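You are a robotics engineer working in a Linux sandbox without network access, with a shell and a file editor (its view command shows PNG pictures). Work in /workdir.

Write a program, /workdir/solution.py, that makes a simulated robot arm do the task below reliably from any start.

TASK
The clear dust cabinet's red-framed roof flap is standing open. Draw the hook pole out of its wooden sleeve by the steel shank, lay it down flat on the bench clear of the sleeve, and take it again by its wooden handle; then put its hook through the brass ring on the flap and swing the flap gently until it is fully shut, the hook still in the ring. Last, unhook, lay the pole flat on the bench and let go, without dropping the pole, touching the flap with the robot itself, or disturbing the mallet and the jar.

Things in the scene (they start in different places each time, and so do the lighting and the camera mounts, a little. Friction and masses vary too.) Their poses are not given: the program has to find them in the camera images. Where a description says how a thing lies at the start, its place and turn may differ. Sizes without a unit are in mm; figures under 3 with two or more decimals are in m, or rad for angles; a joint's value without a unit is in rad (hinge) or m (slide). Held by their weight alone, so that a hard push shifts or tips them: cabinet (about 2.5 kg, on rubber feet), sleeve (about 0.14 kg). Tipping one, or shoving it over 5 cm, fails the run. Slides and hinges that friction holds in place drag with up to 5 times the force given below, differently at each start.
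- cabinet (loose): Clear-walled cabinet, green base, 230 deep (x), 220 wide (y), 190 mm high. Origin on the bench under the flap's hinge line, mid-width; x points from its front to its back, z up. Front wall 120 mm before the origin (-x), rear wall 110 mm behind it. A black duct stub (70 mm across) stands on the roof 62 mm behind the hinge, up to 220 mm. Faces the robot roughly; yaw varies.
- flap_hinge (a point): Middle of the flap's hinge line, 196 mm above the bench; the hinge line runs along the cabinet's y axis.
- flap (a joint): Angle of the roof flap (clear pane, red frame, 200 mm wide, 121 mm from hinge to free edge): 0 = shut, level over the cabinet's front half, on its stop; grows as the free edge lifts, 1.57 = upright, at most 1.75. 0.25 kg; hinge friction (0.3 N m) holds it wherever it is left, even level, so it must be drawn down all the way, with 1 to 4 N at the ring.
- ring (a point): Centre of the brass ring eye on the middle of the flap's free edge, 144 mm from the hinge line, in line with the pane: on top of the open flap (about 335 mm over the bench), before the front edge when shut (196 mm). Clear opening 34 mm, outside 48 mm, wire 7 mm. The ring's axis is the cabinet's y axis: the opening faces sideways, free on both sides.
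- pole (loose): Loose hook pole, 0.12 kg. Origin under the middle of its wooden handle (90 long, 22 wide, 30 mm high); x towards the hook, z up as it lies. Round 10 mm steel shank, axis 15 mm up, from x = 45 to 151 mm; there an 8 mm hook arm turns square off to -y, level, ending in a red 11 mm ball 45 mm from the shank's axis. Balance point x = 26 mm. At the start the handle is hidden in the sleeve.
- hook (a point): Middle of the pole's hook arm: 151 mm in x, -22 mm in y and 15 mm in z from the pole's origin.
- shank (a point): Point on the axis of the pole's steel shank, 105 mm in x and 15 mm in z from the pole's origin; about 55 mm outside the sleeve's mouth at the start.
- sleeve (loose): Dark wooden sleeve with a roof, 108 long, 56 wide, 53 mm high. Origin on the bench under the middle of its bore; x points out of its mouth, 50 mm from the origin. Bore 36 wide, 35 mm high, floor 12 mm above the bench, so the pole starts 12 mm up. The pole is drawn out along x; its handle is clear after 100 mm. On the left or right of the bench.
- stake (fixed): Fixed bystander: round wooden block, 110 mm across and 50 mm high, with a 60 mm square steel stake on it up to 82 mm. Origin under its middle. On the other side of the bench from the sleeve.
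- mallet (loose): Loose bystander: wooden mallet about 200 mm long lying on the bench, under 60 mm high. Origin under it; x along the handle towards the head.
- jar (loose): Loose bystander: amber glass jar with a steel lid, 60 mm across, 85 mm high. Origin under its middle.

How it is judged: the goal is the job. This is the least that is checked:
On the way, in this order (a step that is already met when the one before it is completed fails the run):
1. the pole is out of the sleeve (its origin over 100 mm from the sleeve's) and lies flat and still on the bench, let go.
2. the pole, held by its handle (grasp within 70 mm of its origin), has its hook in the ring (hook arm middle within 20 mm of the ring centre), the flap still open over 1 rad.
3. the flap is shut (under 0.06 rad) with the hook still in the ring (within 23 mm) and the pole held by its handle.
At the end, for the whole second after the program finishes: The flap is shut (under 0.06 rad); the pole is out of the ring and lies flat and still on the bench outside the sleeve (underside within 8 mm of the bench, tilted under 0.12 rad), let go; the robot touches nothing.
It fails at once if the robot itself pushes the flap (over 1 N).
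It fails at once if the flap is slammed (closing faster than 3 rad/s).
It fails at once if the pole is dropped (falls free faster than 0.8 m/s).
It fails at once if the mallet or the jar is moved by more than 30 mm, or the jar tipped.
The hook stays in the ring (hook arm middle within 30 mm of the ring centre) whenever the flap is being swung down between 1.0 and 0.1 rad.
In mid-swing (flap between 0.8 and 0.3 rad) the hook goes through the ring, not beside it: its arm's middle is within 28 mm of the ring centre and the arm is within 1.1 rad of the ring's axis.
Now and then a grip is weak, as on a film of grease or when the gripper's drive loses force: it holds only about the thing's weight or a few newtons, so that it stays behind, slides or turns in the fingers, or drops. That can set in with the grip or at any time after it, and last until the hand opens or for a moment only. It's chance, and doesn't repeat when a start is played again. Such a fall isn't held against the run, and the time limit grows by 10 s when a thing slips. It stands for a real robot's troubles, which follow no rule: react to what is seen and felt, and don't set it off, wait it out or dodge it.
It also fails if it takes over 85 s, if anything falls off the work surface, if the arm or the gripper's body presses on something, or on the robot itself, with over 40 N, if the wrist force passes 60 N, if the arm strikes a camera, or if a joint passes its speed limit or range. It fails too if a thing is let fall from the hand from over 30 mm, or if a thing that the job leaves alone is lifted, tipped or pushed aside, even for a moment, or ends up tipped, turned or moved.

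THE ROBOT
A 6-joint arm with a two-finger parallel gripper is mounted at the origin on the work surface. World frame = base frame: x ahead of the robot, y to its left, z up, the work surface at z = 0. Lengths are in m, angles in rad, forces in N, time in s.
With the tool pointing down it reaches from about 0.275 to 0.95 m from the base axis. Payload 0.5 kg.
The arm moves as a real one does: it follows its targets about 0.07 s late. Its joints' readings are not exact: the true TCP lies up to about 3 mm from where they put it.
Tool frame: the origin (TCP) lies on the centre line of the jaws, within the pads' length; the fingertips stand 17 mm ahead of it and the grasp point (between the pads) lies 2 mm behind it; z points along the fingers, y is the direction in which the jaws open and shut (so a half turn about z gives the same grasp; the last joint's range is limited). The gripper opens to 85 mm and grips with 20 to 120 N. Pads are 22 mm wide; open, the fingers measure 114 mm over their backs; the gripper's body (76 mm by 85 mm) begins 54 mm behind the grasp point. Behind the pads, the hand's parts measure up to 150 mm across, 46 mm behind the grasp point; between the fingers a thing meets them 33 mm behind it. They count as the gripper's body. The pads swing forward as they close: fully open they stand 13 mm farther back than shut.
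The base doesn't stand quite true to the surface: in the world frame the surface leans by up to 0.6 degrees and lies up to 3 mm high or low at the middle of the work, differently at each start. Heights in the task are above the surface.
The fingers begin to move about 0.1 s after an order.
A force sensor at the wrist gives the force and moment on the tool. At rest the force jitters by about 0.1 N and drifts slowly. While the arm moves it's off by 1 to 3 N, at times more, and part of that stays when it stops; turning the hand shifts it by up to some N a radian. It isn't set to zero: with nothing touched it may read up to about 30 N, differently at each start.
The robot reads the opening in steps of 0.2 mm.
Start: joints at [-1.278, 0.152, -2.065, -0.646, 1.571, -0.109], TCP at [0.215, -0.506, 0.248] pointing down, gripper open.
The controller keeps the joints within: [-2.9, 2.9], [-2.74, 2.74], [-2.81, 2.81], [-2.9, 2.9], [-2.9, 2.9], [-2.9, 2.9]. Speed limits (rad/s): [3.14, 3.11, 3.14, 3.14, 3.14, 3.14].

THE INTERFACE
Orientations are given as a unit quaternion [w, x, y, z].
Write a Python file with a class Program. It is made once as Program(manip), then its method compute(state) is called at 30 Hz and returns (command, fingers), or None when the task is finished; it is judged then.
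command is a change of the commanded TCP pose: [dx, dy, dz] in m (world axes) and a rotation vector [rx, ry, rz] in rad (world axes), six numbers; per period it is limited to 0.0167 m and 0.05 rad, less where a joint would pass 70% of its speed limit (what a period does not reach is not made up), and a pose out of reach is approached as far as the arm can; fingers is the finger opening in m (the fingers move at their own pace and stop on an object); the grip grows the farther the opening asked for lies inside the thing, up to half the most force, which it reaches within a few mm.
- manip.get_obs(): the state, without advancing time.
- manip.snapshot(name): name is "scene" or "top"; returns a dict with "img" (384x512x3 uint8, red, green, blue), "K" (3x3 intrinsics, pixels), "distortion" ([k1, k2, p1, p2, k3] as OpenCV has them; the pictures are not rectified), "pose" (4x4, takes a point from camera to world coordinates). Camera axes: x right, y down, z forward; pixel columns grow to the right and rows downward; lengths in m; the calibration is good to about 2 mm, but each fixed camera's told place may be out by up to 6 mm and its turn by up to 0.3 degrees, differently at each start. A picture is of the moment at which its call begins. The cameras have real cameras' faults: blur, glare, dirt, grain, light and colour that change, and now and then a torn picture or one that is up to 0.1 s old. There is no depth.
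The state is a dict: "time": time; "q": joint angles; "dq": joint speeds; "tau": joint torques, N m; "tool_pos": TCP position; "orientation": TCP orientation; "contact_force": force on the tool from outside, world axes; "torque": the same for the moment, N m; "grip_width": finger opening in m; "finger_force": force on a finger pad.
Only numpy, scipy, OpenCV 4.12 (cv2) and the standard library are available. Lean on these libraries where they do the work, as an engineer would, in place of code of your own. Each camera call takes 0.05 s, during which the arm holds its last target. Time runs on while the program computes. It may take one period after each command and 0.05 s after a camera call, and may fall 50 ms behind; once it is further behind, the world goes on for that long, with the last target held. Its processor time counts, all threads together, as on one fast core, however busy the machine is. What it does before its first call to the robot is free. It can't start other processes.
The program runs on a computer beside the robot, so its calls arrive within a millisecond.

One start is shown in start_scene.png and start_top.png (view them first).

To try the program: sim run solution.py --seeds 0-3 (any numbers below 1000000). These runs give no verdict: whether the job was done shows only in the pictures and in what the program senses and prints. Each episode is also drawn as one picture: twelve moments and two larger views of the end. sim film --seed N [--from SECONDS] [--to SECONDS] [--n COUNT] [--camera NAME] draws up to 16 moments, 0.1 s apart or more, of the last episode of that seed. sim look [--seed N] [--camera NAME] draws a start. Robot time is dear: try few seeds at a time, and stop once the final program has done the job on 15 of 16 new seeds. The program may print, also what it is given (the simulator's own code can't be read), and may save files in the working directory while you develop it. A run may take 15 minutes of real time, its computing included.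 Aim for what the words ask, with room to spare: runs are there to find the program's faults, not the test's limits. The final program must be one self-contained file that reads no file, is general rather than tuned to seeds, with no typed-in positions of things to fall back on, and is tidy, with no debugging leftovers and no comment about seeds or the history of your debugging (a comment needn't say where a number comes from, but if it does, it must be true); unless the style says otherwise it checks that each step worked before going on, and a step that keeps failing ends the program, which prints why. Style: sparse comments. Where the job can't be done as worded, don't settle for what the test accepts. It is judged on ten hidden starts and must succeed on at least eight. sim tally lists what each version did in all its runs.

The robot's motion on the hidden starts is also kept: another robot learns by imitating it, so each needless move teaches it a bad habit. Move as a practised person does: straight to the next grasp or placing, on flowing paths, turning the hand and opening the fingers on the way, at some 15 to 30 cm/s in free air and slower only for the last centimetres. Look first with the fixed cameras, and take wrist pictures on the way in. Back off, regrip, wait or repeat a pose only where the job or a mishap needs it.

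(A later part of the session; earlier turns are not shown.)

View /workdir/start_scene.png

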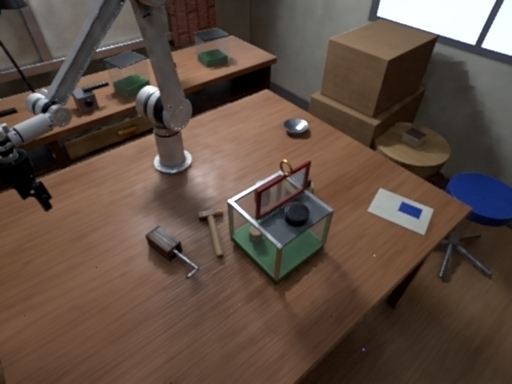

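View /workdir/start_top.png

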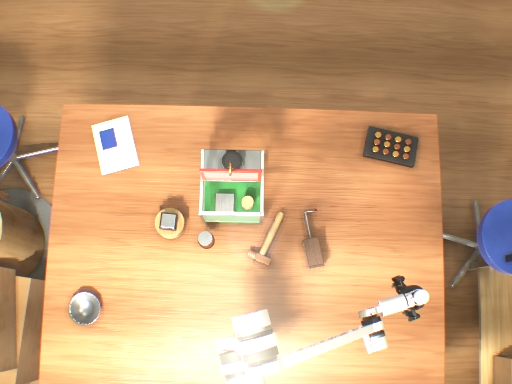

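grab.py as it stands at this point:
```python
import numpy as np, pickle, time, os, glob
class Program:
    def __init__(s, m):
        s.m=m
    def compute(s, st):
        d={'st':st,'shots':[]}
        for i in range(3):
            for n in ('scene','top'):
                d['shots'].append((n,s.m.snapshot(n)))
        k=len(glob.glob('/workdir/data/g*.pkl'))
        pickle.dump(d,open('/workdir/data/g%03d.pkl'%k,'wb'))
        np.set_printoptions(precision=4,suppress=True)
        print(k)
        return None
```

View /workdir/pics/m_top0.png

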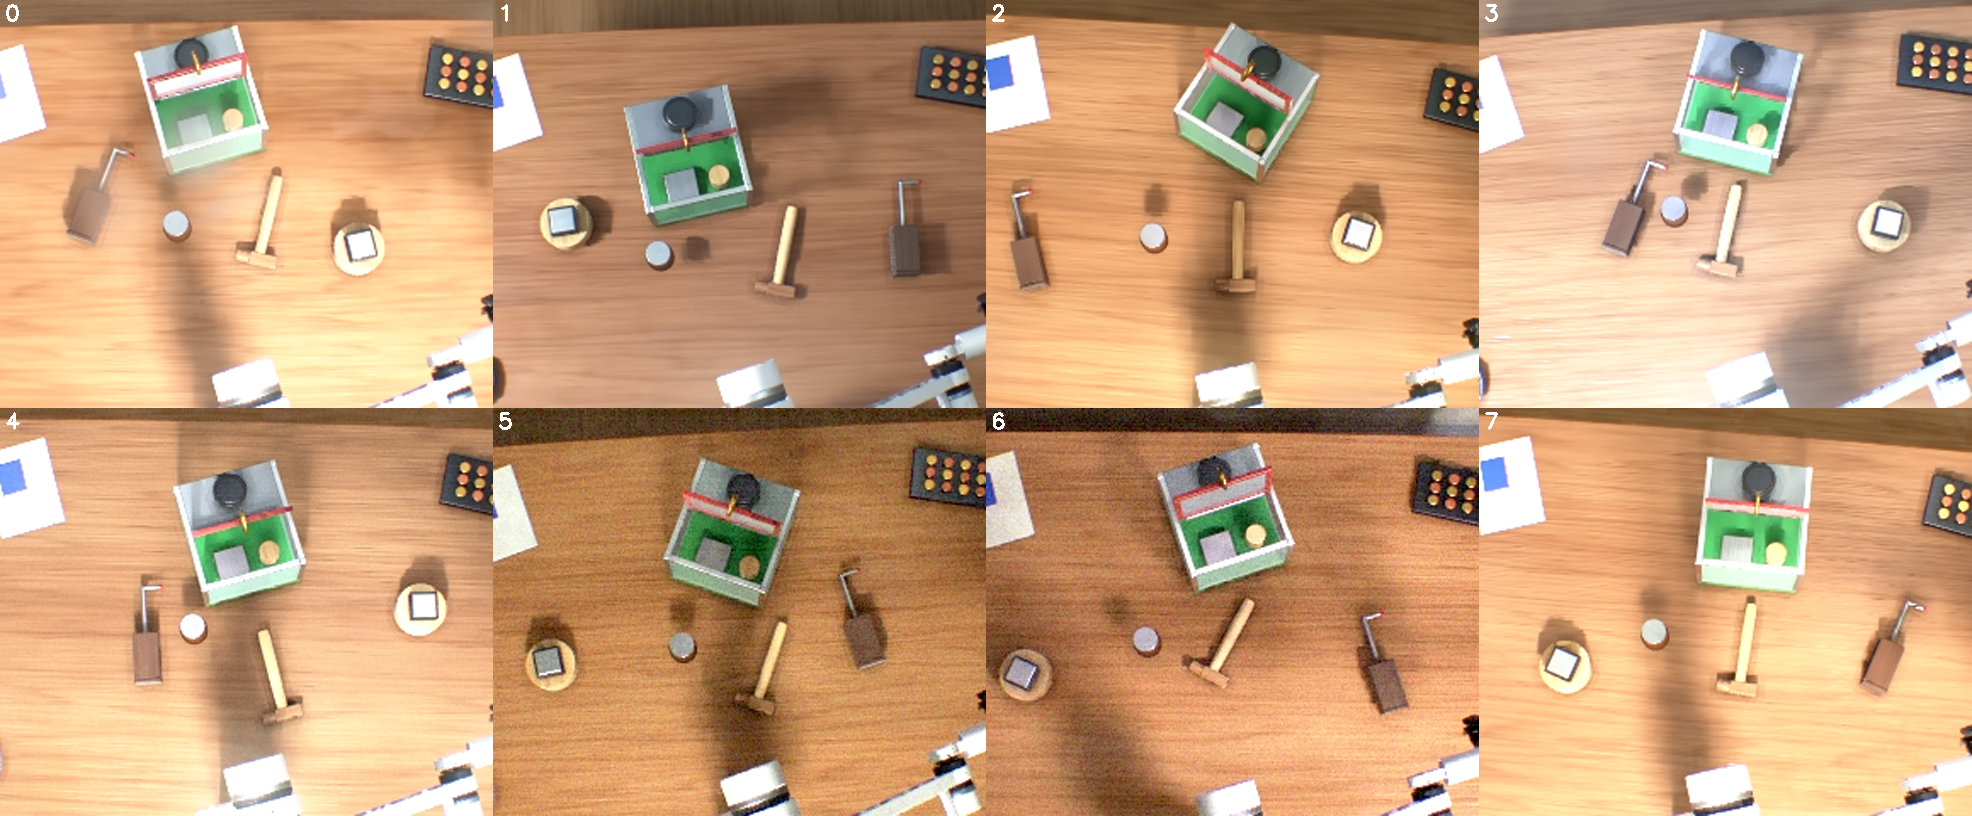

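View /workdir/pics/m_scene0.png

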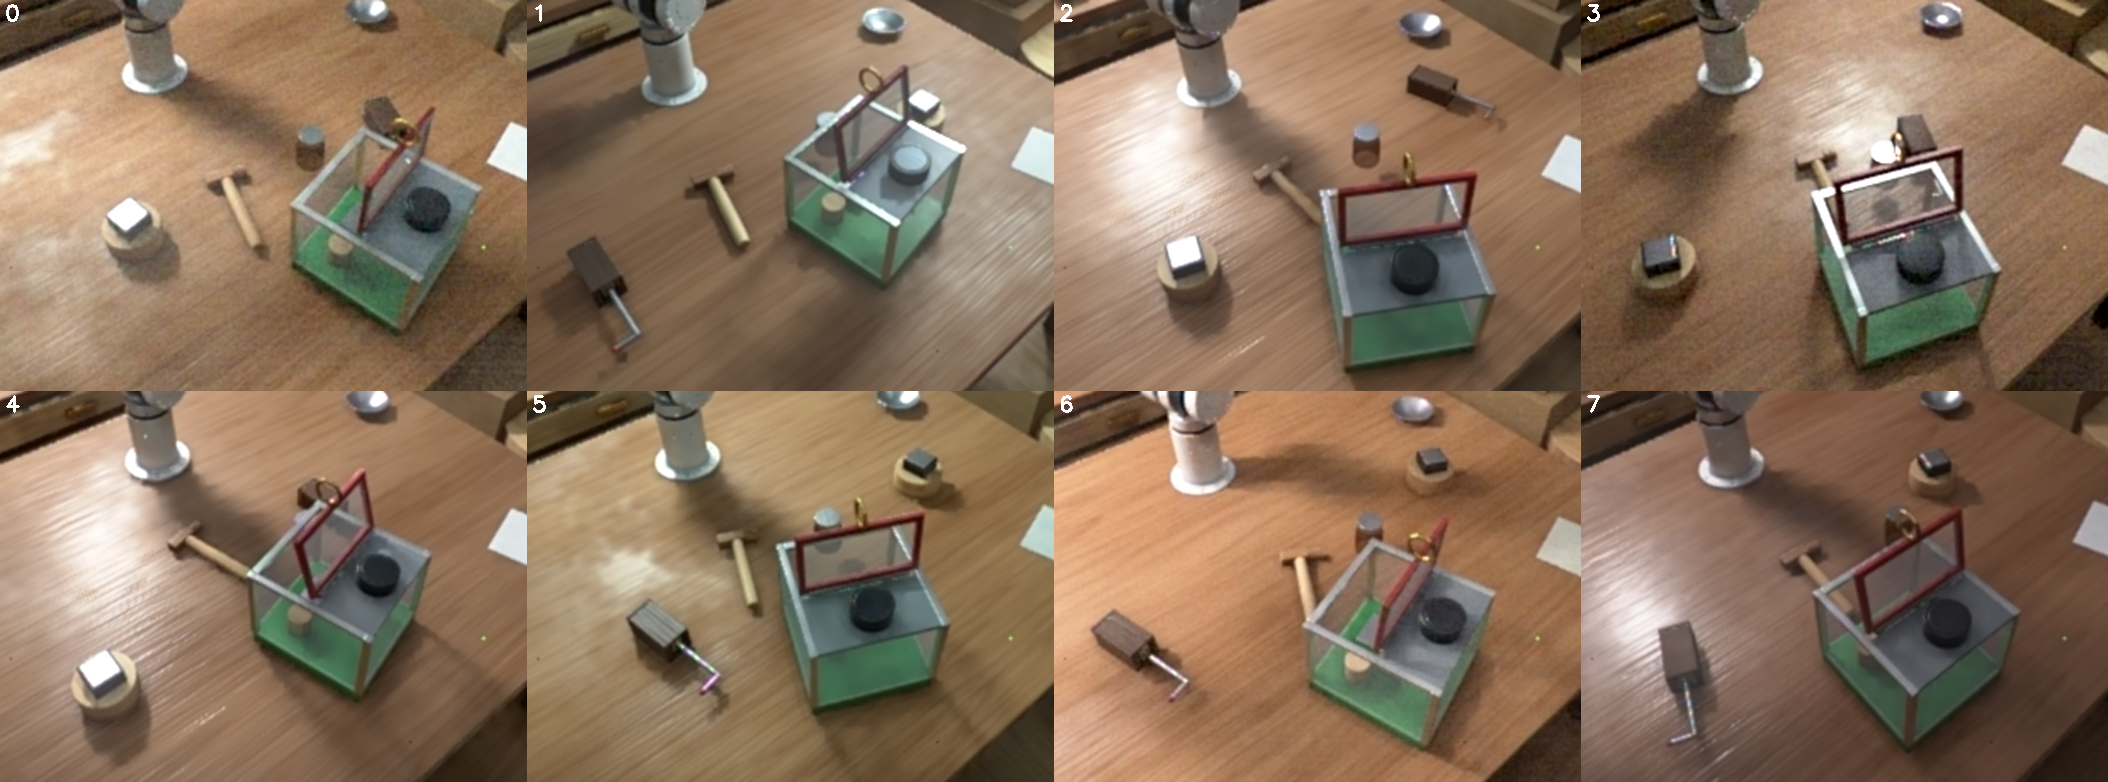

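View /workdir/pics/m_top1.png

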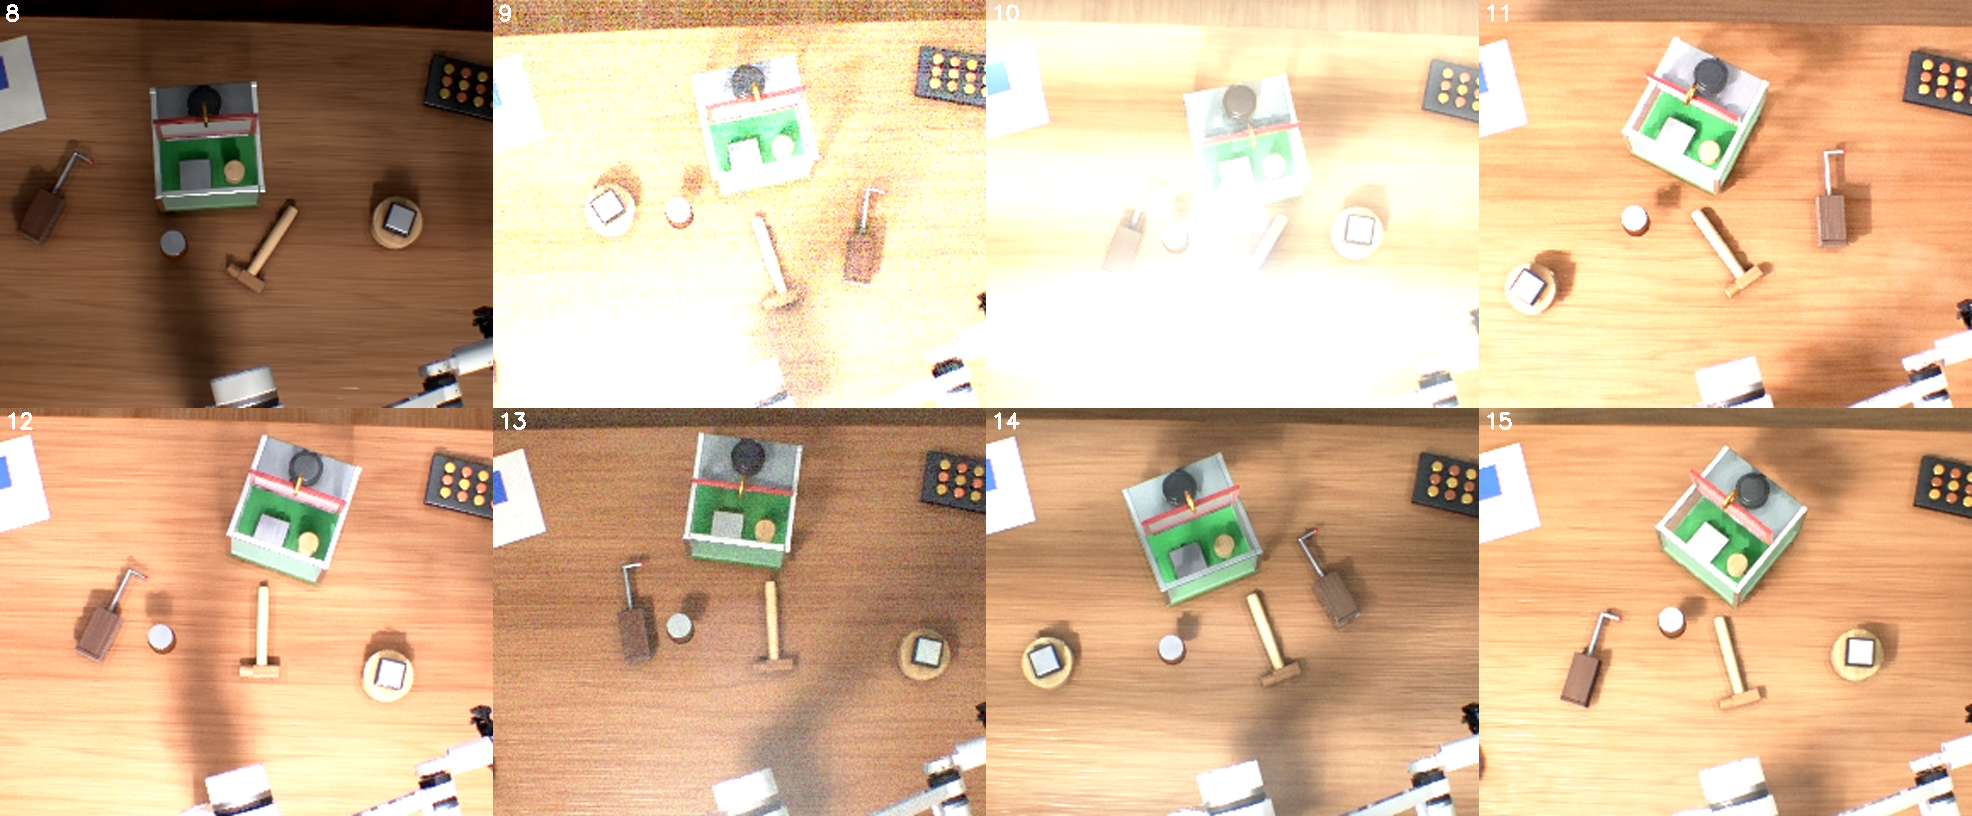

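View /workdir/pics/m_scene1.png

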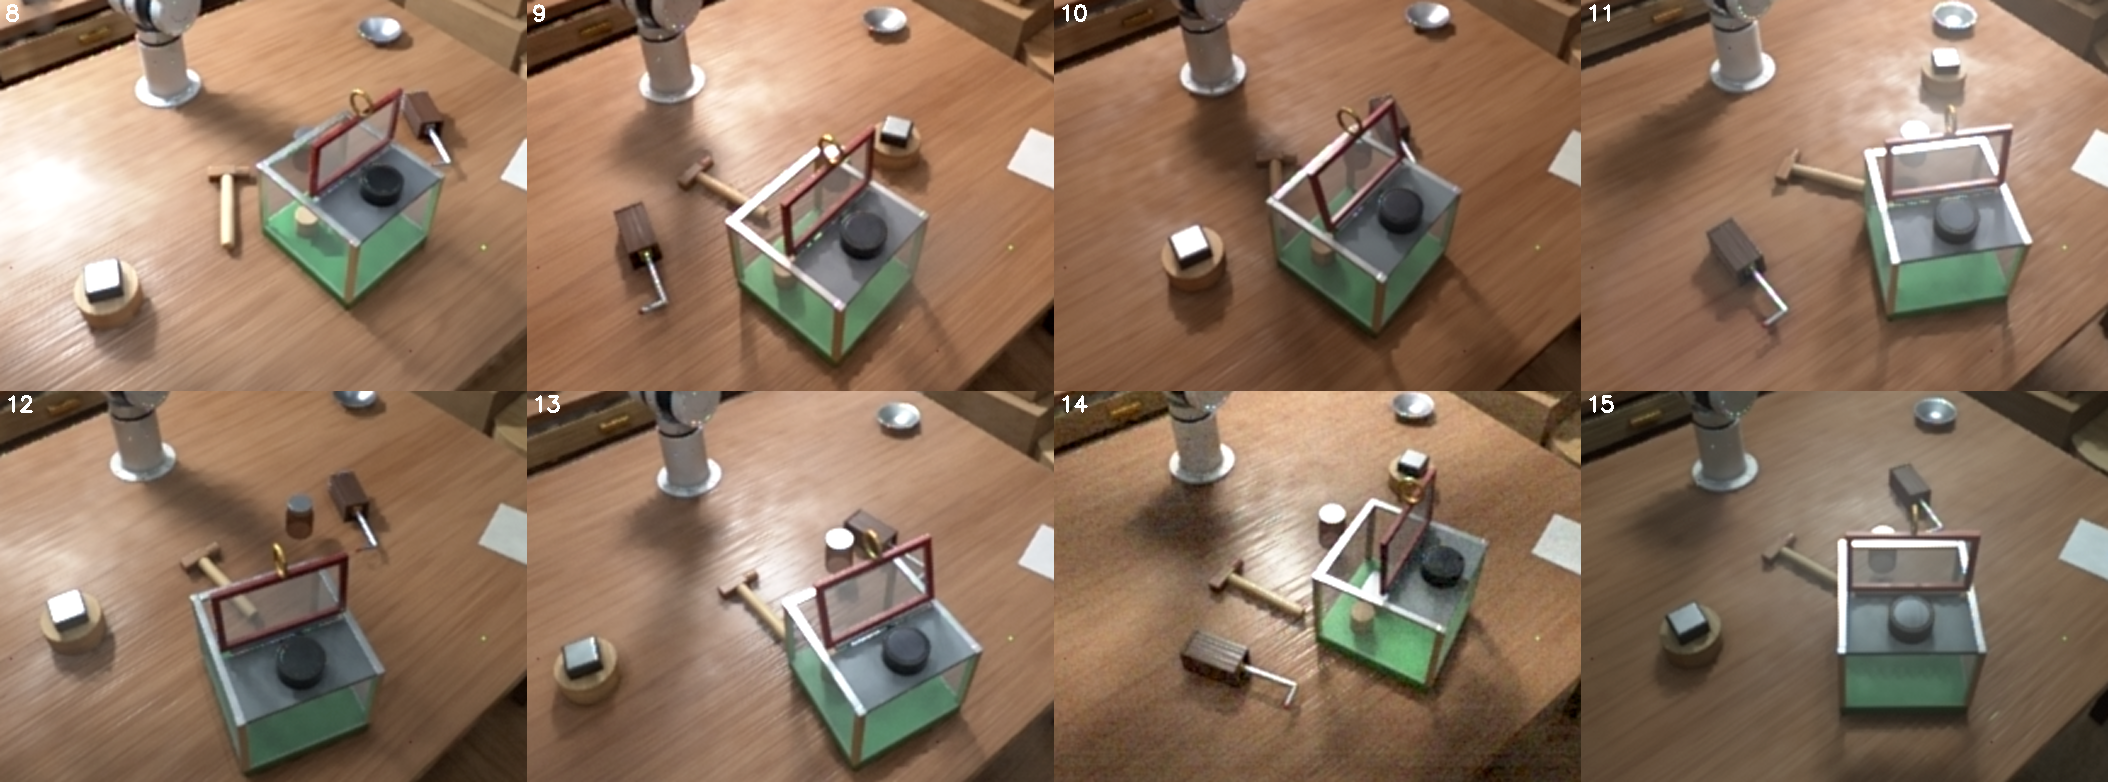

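```bash
cd /workdir; cat > dev.py <<'E'
import pickle,cv2,numpy as np
def load(k): return pickle.load(open('/workdir/data/g%03d.pkl'%k,'rb'))
def shots(k,n): return [s for m,s in load(k)['shots'] if m==n]
def avg(k,n): return np.mean([s['img'] for s in shots(k,n)],0).astype(np.float32)
def zoom(im,c,r,f): 
    x,y=c; return cv2.resize(np.clip(im[y-r:y+r,x-r:x+r,::-1],0,255).astype(np.uint8),None,fx=f,fy=f,interpolation=cv2.INTER_CUBIC)
E
python3 - <<'E'
from dev import *
a=[zoom(avg(7,'scene'),(290,235),80,5),zoom(avg(1,'scene'),(140,275),50,8),zoom(avg(7,'scene'),(178,140),40,10)]
b=[zoom(avg(8,'top'),(232,180),50,8),zoom(avg(8,'top'),(140,205),40,10),zoom(avg(1,'scene'),(295,190),80,5)]
cv2.imwrite('pics/z.png',np.vstack([np.hstack(a),np.hstack(b)]))
r=[]
for k in (9,10):
    r.append(np.hstack([zoom(255*(s['img']/255.)**4,(235,200),90,4) for s in shots(k,'top')]))
cv2.imwrite('pics/z2.png',np.vstack(r))
E
```

View /workdir/pics/z.png

View /workdir/pics/z2.png

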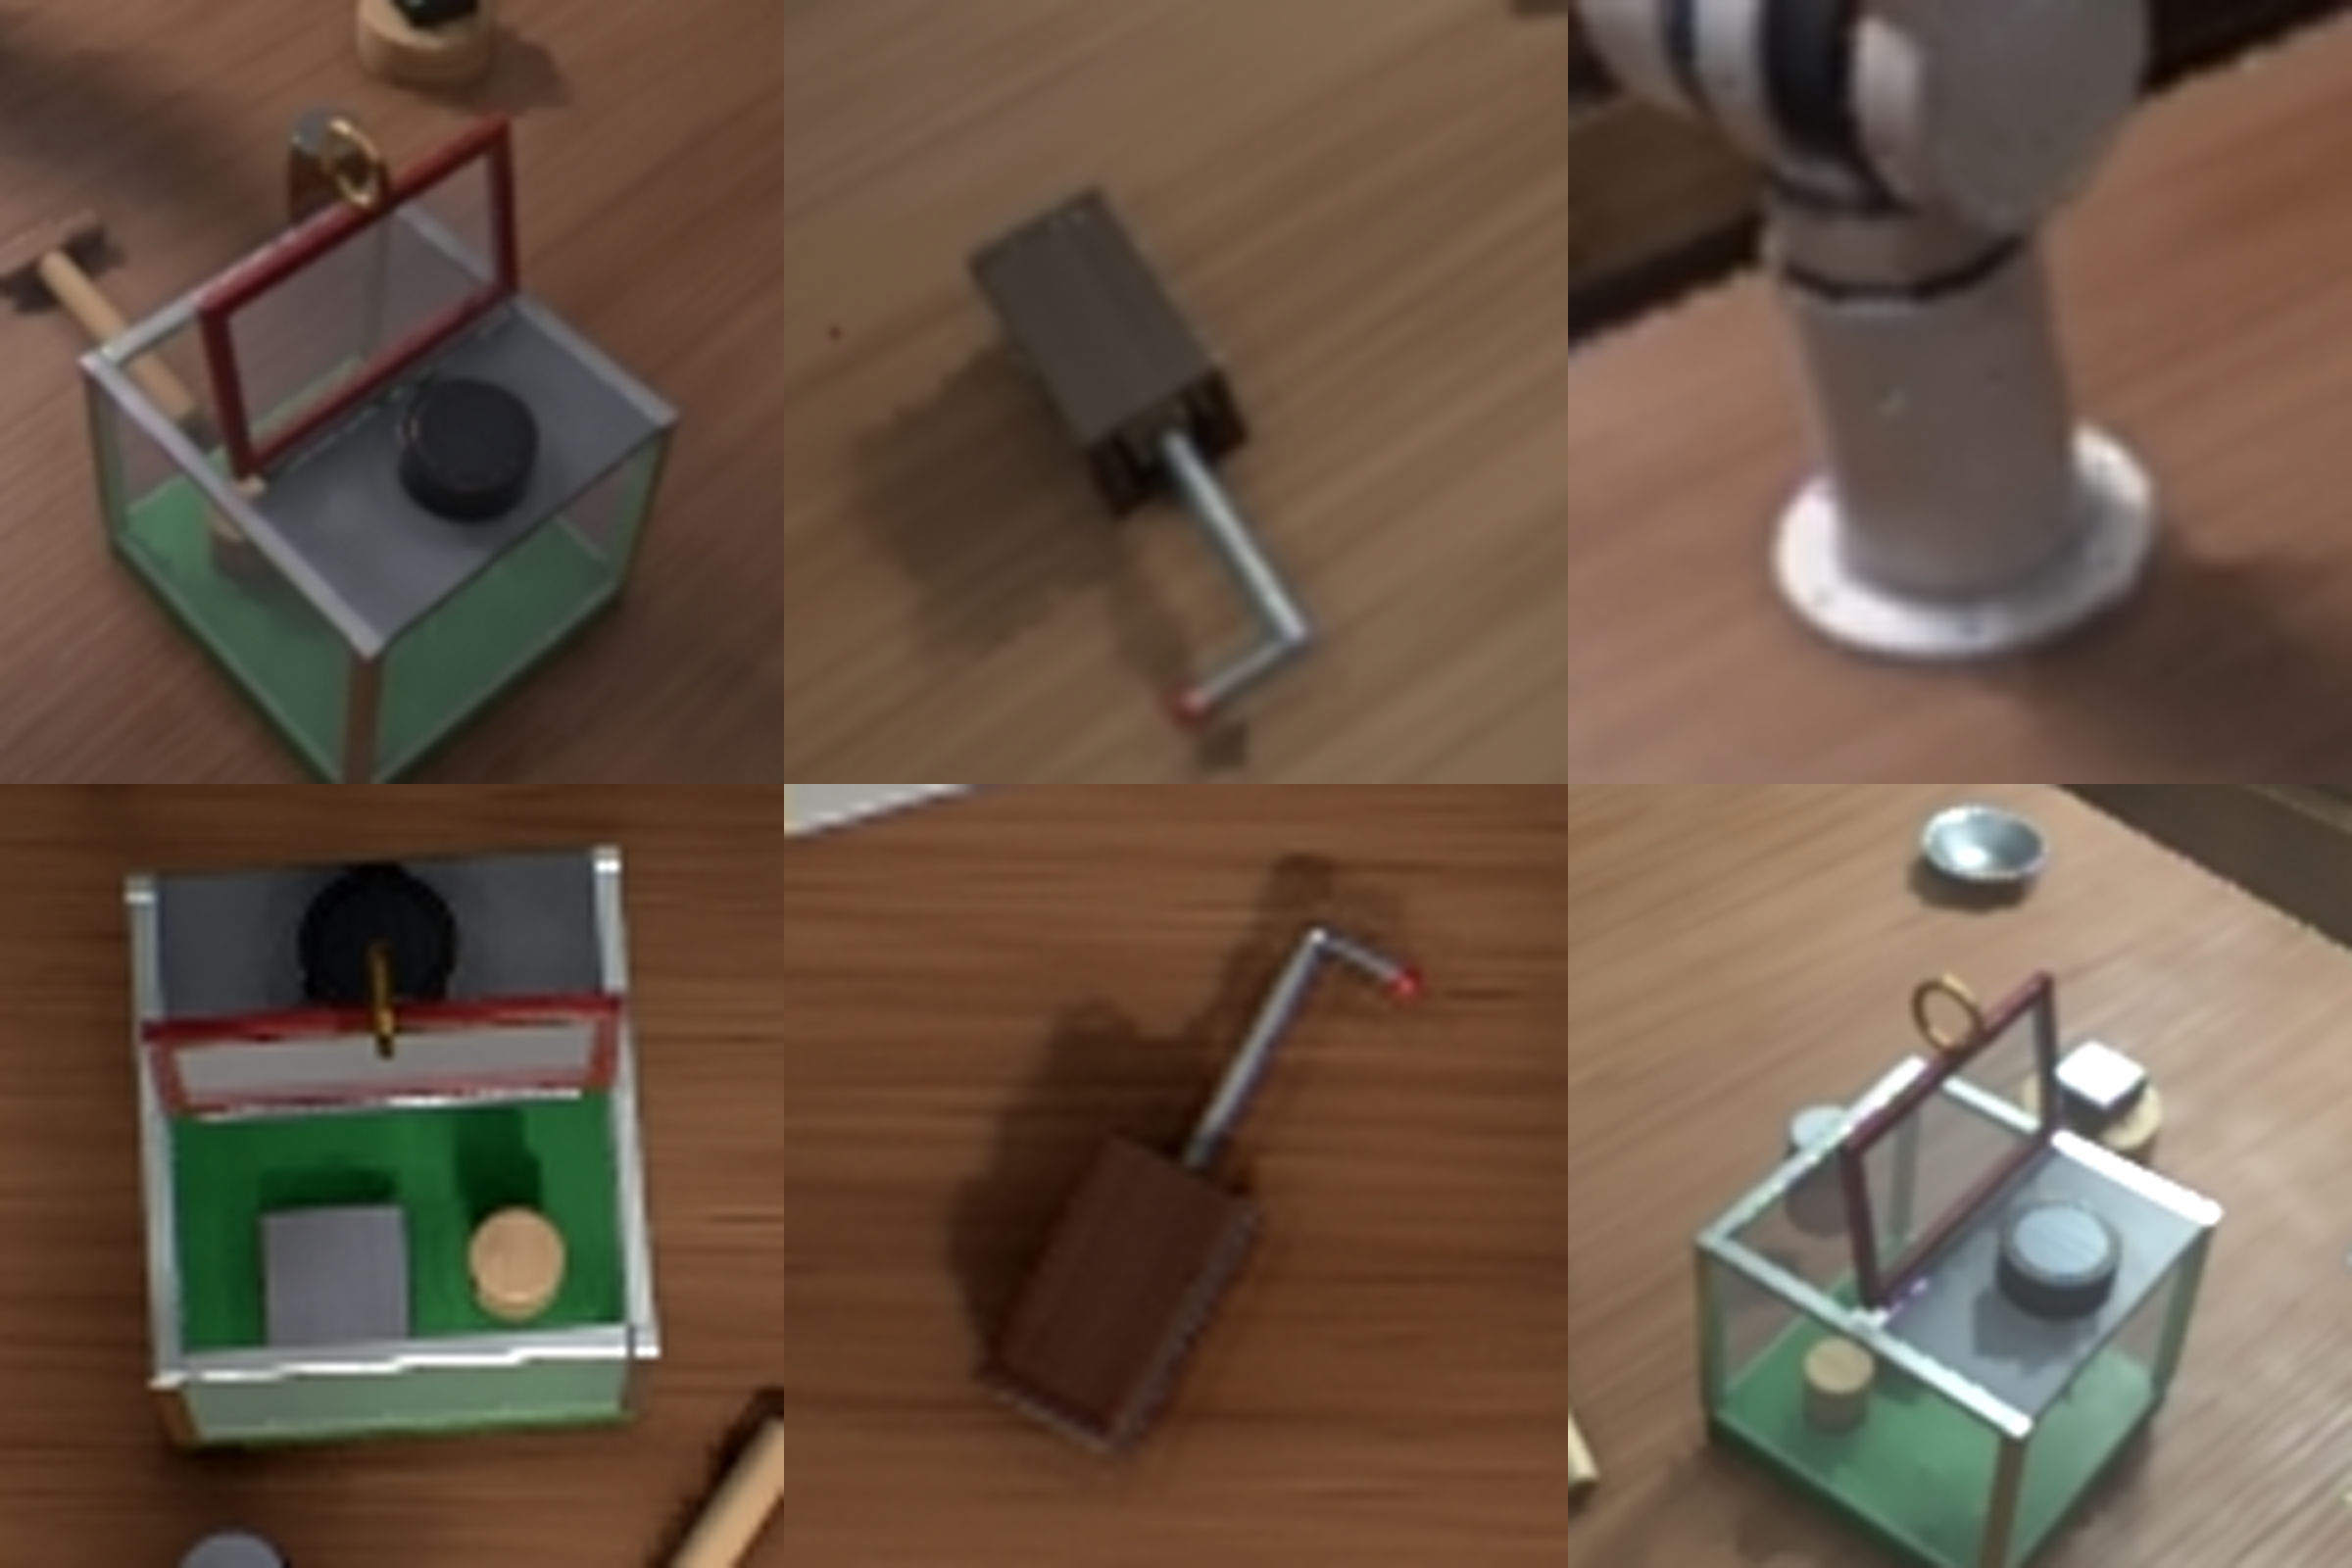

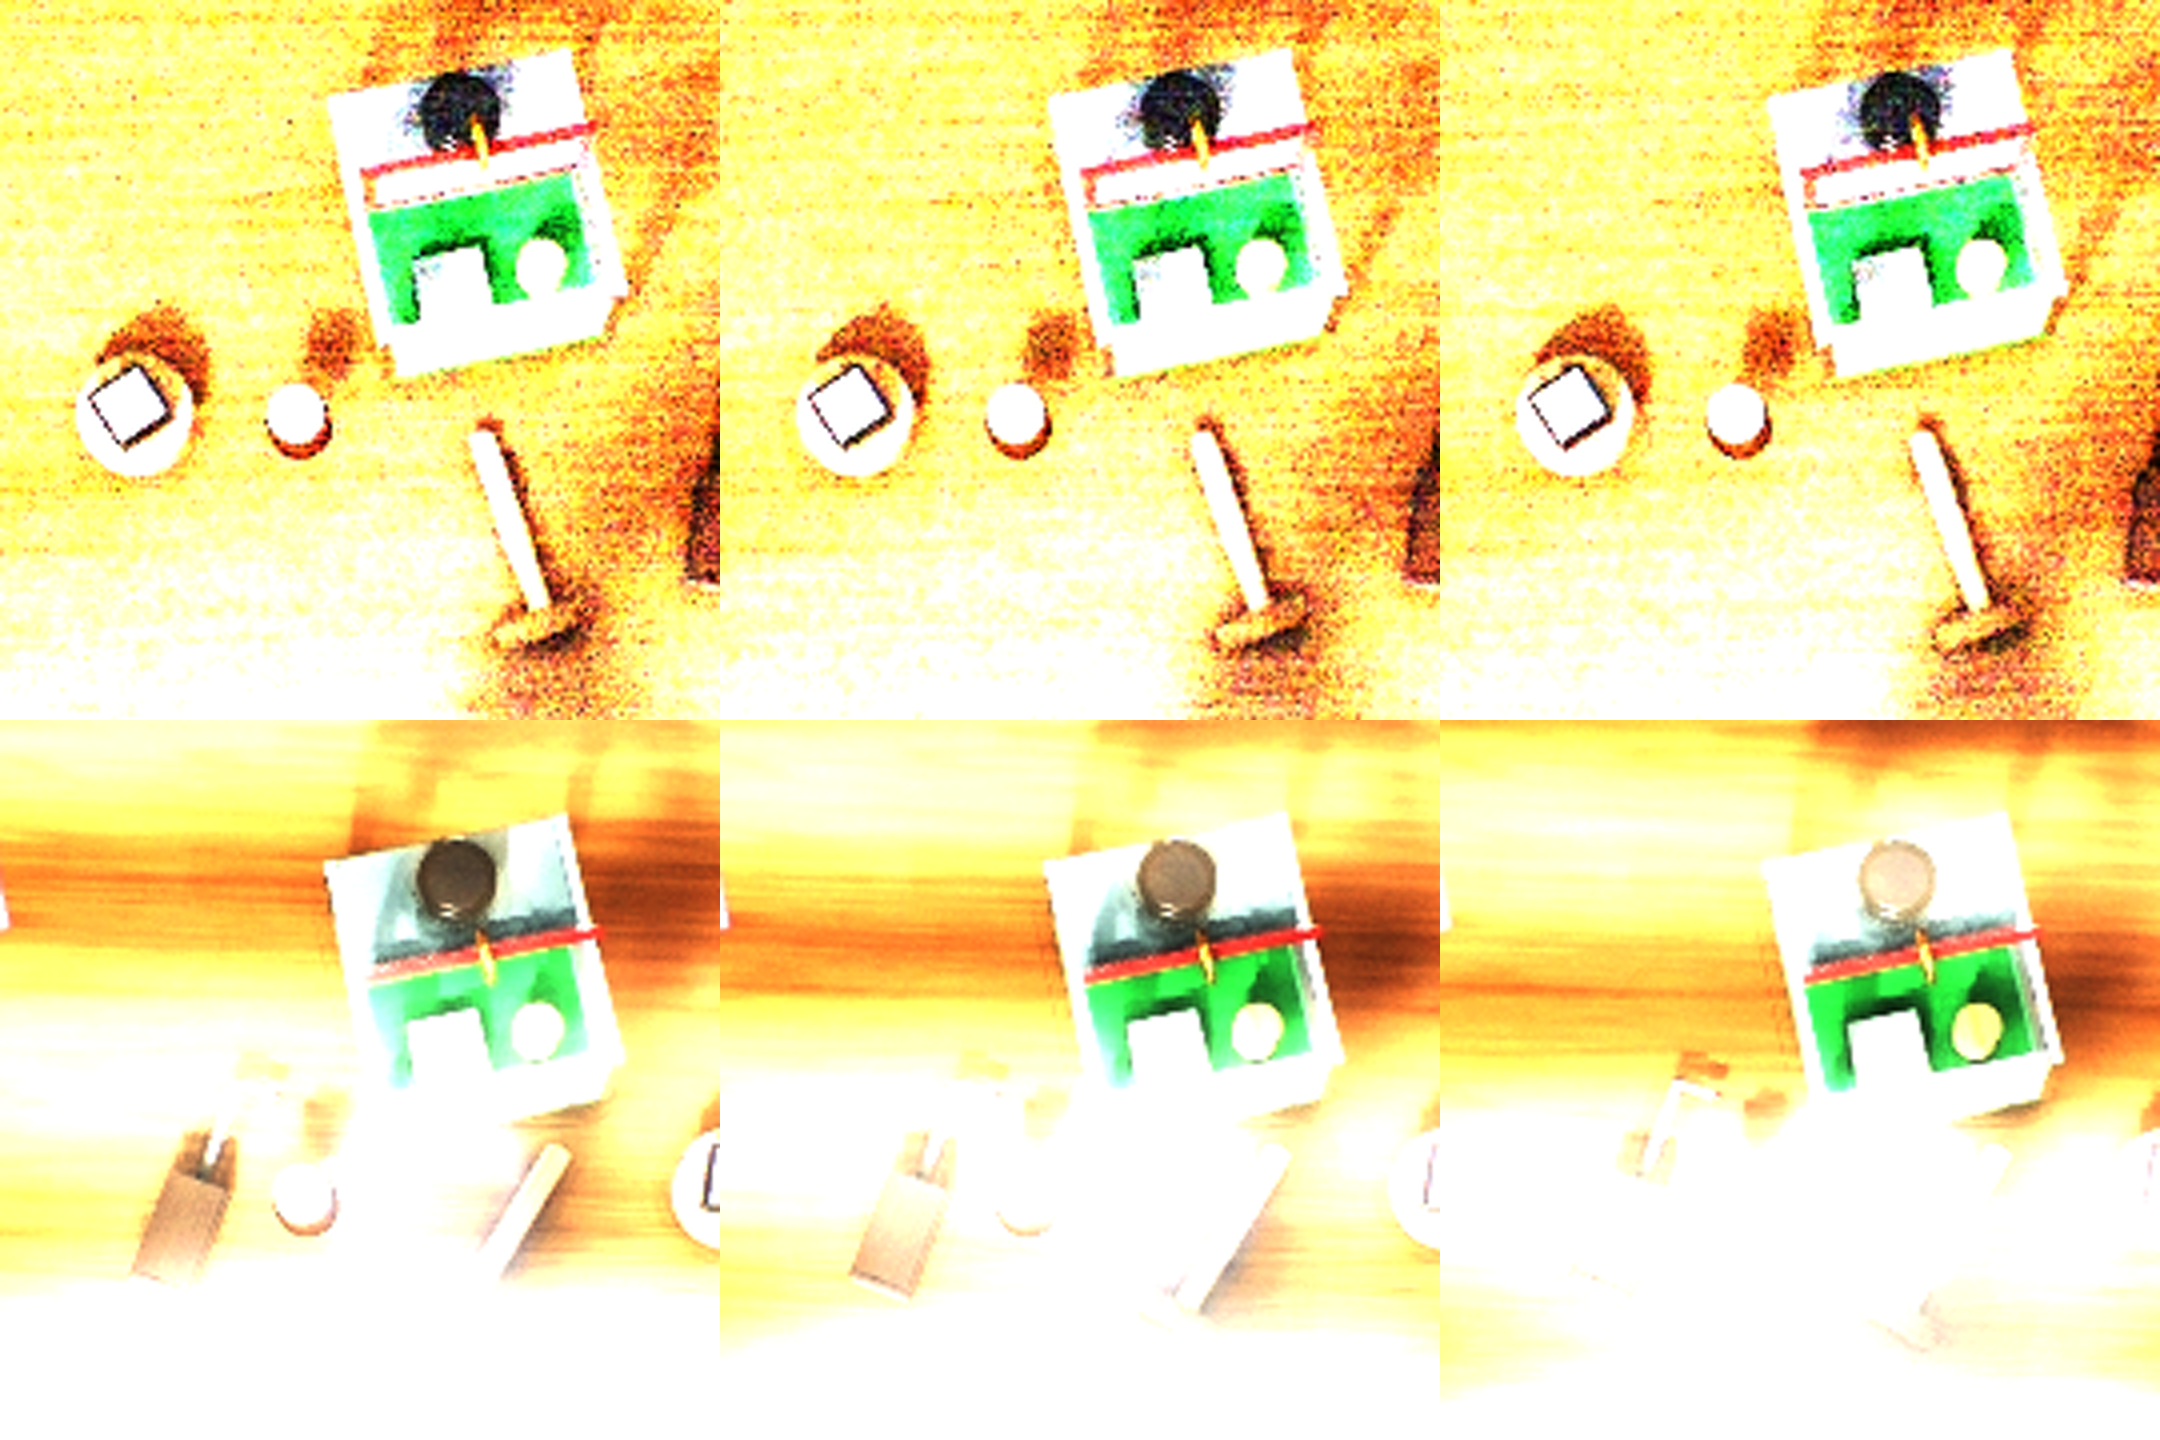

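```bash
cd /workdir; sim run grab.py --seeds 16-55 | grep -c ran; python3 - <<'E'
from dev import *
ims=[]
for k in range(16,56):
    im=np.clip(avg(k,'top'),0,255).astype(np.uint8)[100:300,110:370,::-1].copy()
    im=cv2.resize(im,None,fx=1.1,fy=1.1)
    cv2.putText(im,str(k),(5,20),0,.7,(255,0,0),2); ims.append(im)
cv2.imwrite('pics/m.png',np.vstack([np.hstack(ims[i:i+8]) for i in range(0,40,8)]))
E
```

View /workdir/pics/m.png

```text
40
```

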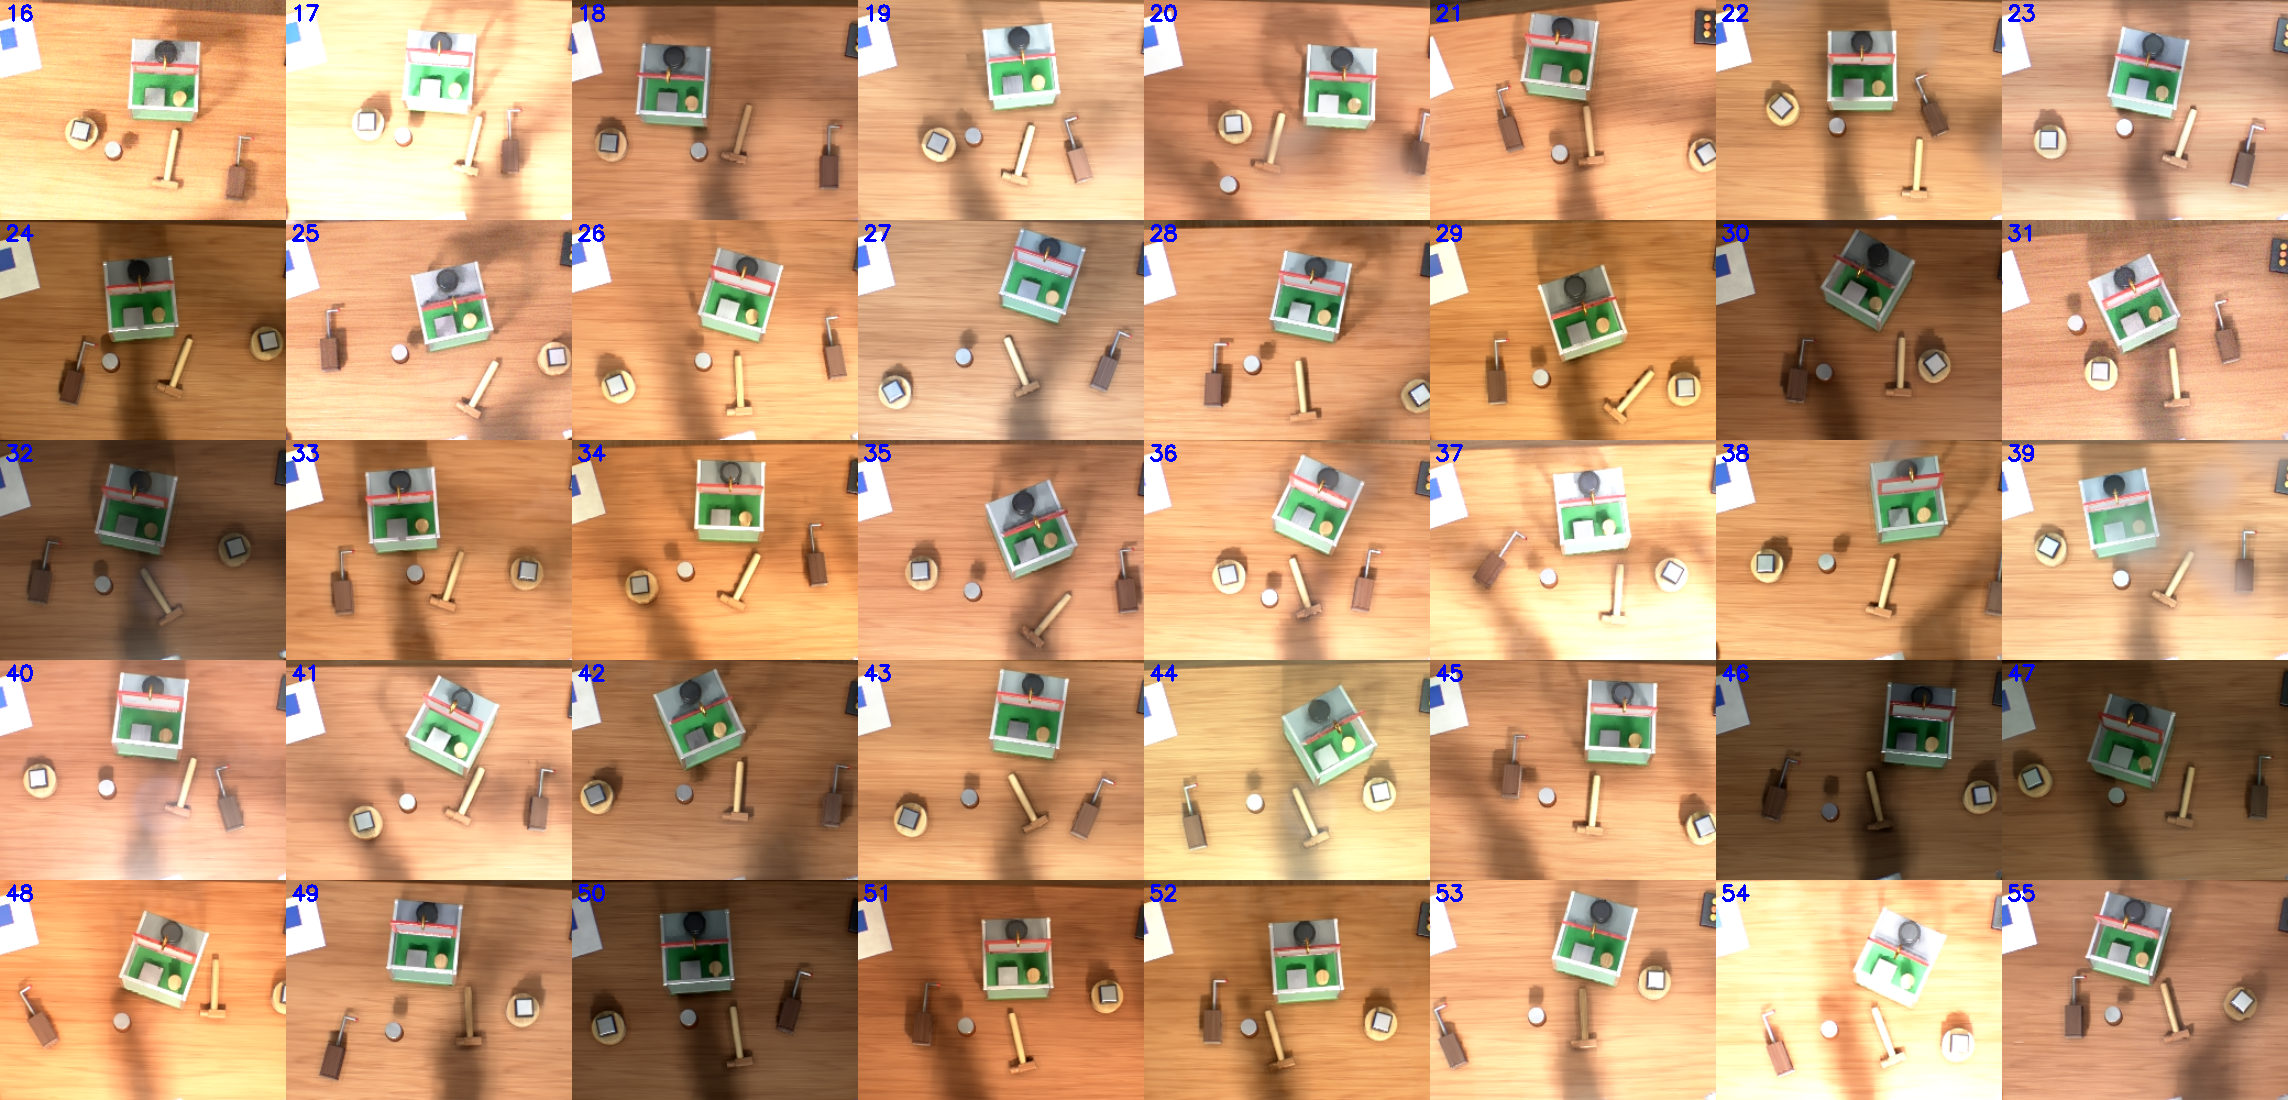

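```bash
cd /workdir; python3 - <<'E'
from dev import *
def feats(im):
    im=cv2.GaussianBlur(im,(0,0),0.6)
    r,g,b=cv2.split(im); s=(r+g+b)/3
    n=s+20
    L=np.log(n)
    return [L-cv2.GaussianBlur(L,(0,0),15),(r-2*g+b)/n,(b-r)/n]
rows=[]
for k,n in ((1,'scene'),(11,'scene'),(14,'scene'),(9,'top'),(10,'top'),(46,'top'),(39,'top')):
    im=avg(k,n); c=(slice(130,320),slice(110,360)) if n=='scene' else (slice(110,300),slice(120,370))
    f=feats(im)
    t=[im[c][...,::-1]]+[np.repeat((128+(x[c]-np.median(x[c]))*250)[...,None],3,2) for x in f]
    rows.append(np.hstack(t))
o=np.clip(np.vstack(rows),0,255).astype(np.uint8)
cv2.imwrite('pics/z.png',cv2.resize(o,None,fx=1.5,fy=1.5,interpolation=cv2.INTER_CUBIC))
E
```

View /workdir/pics/z.png

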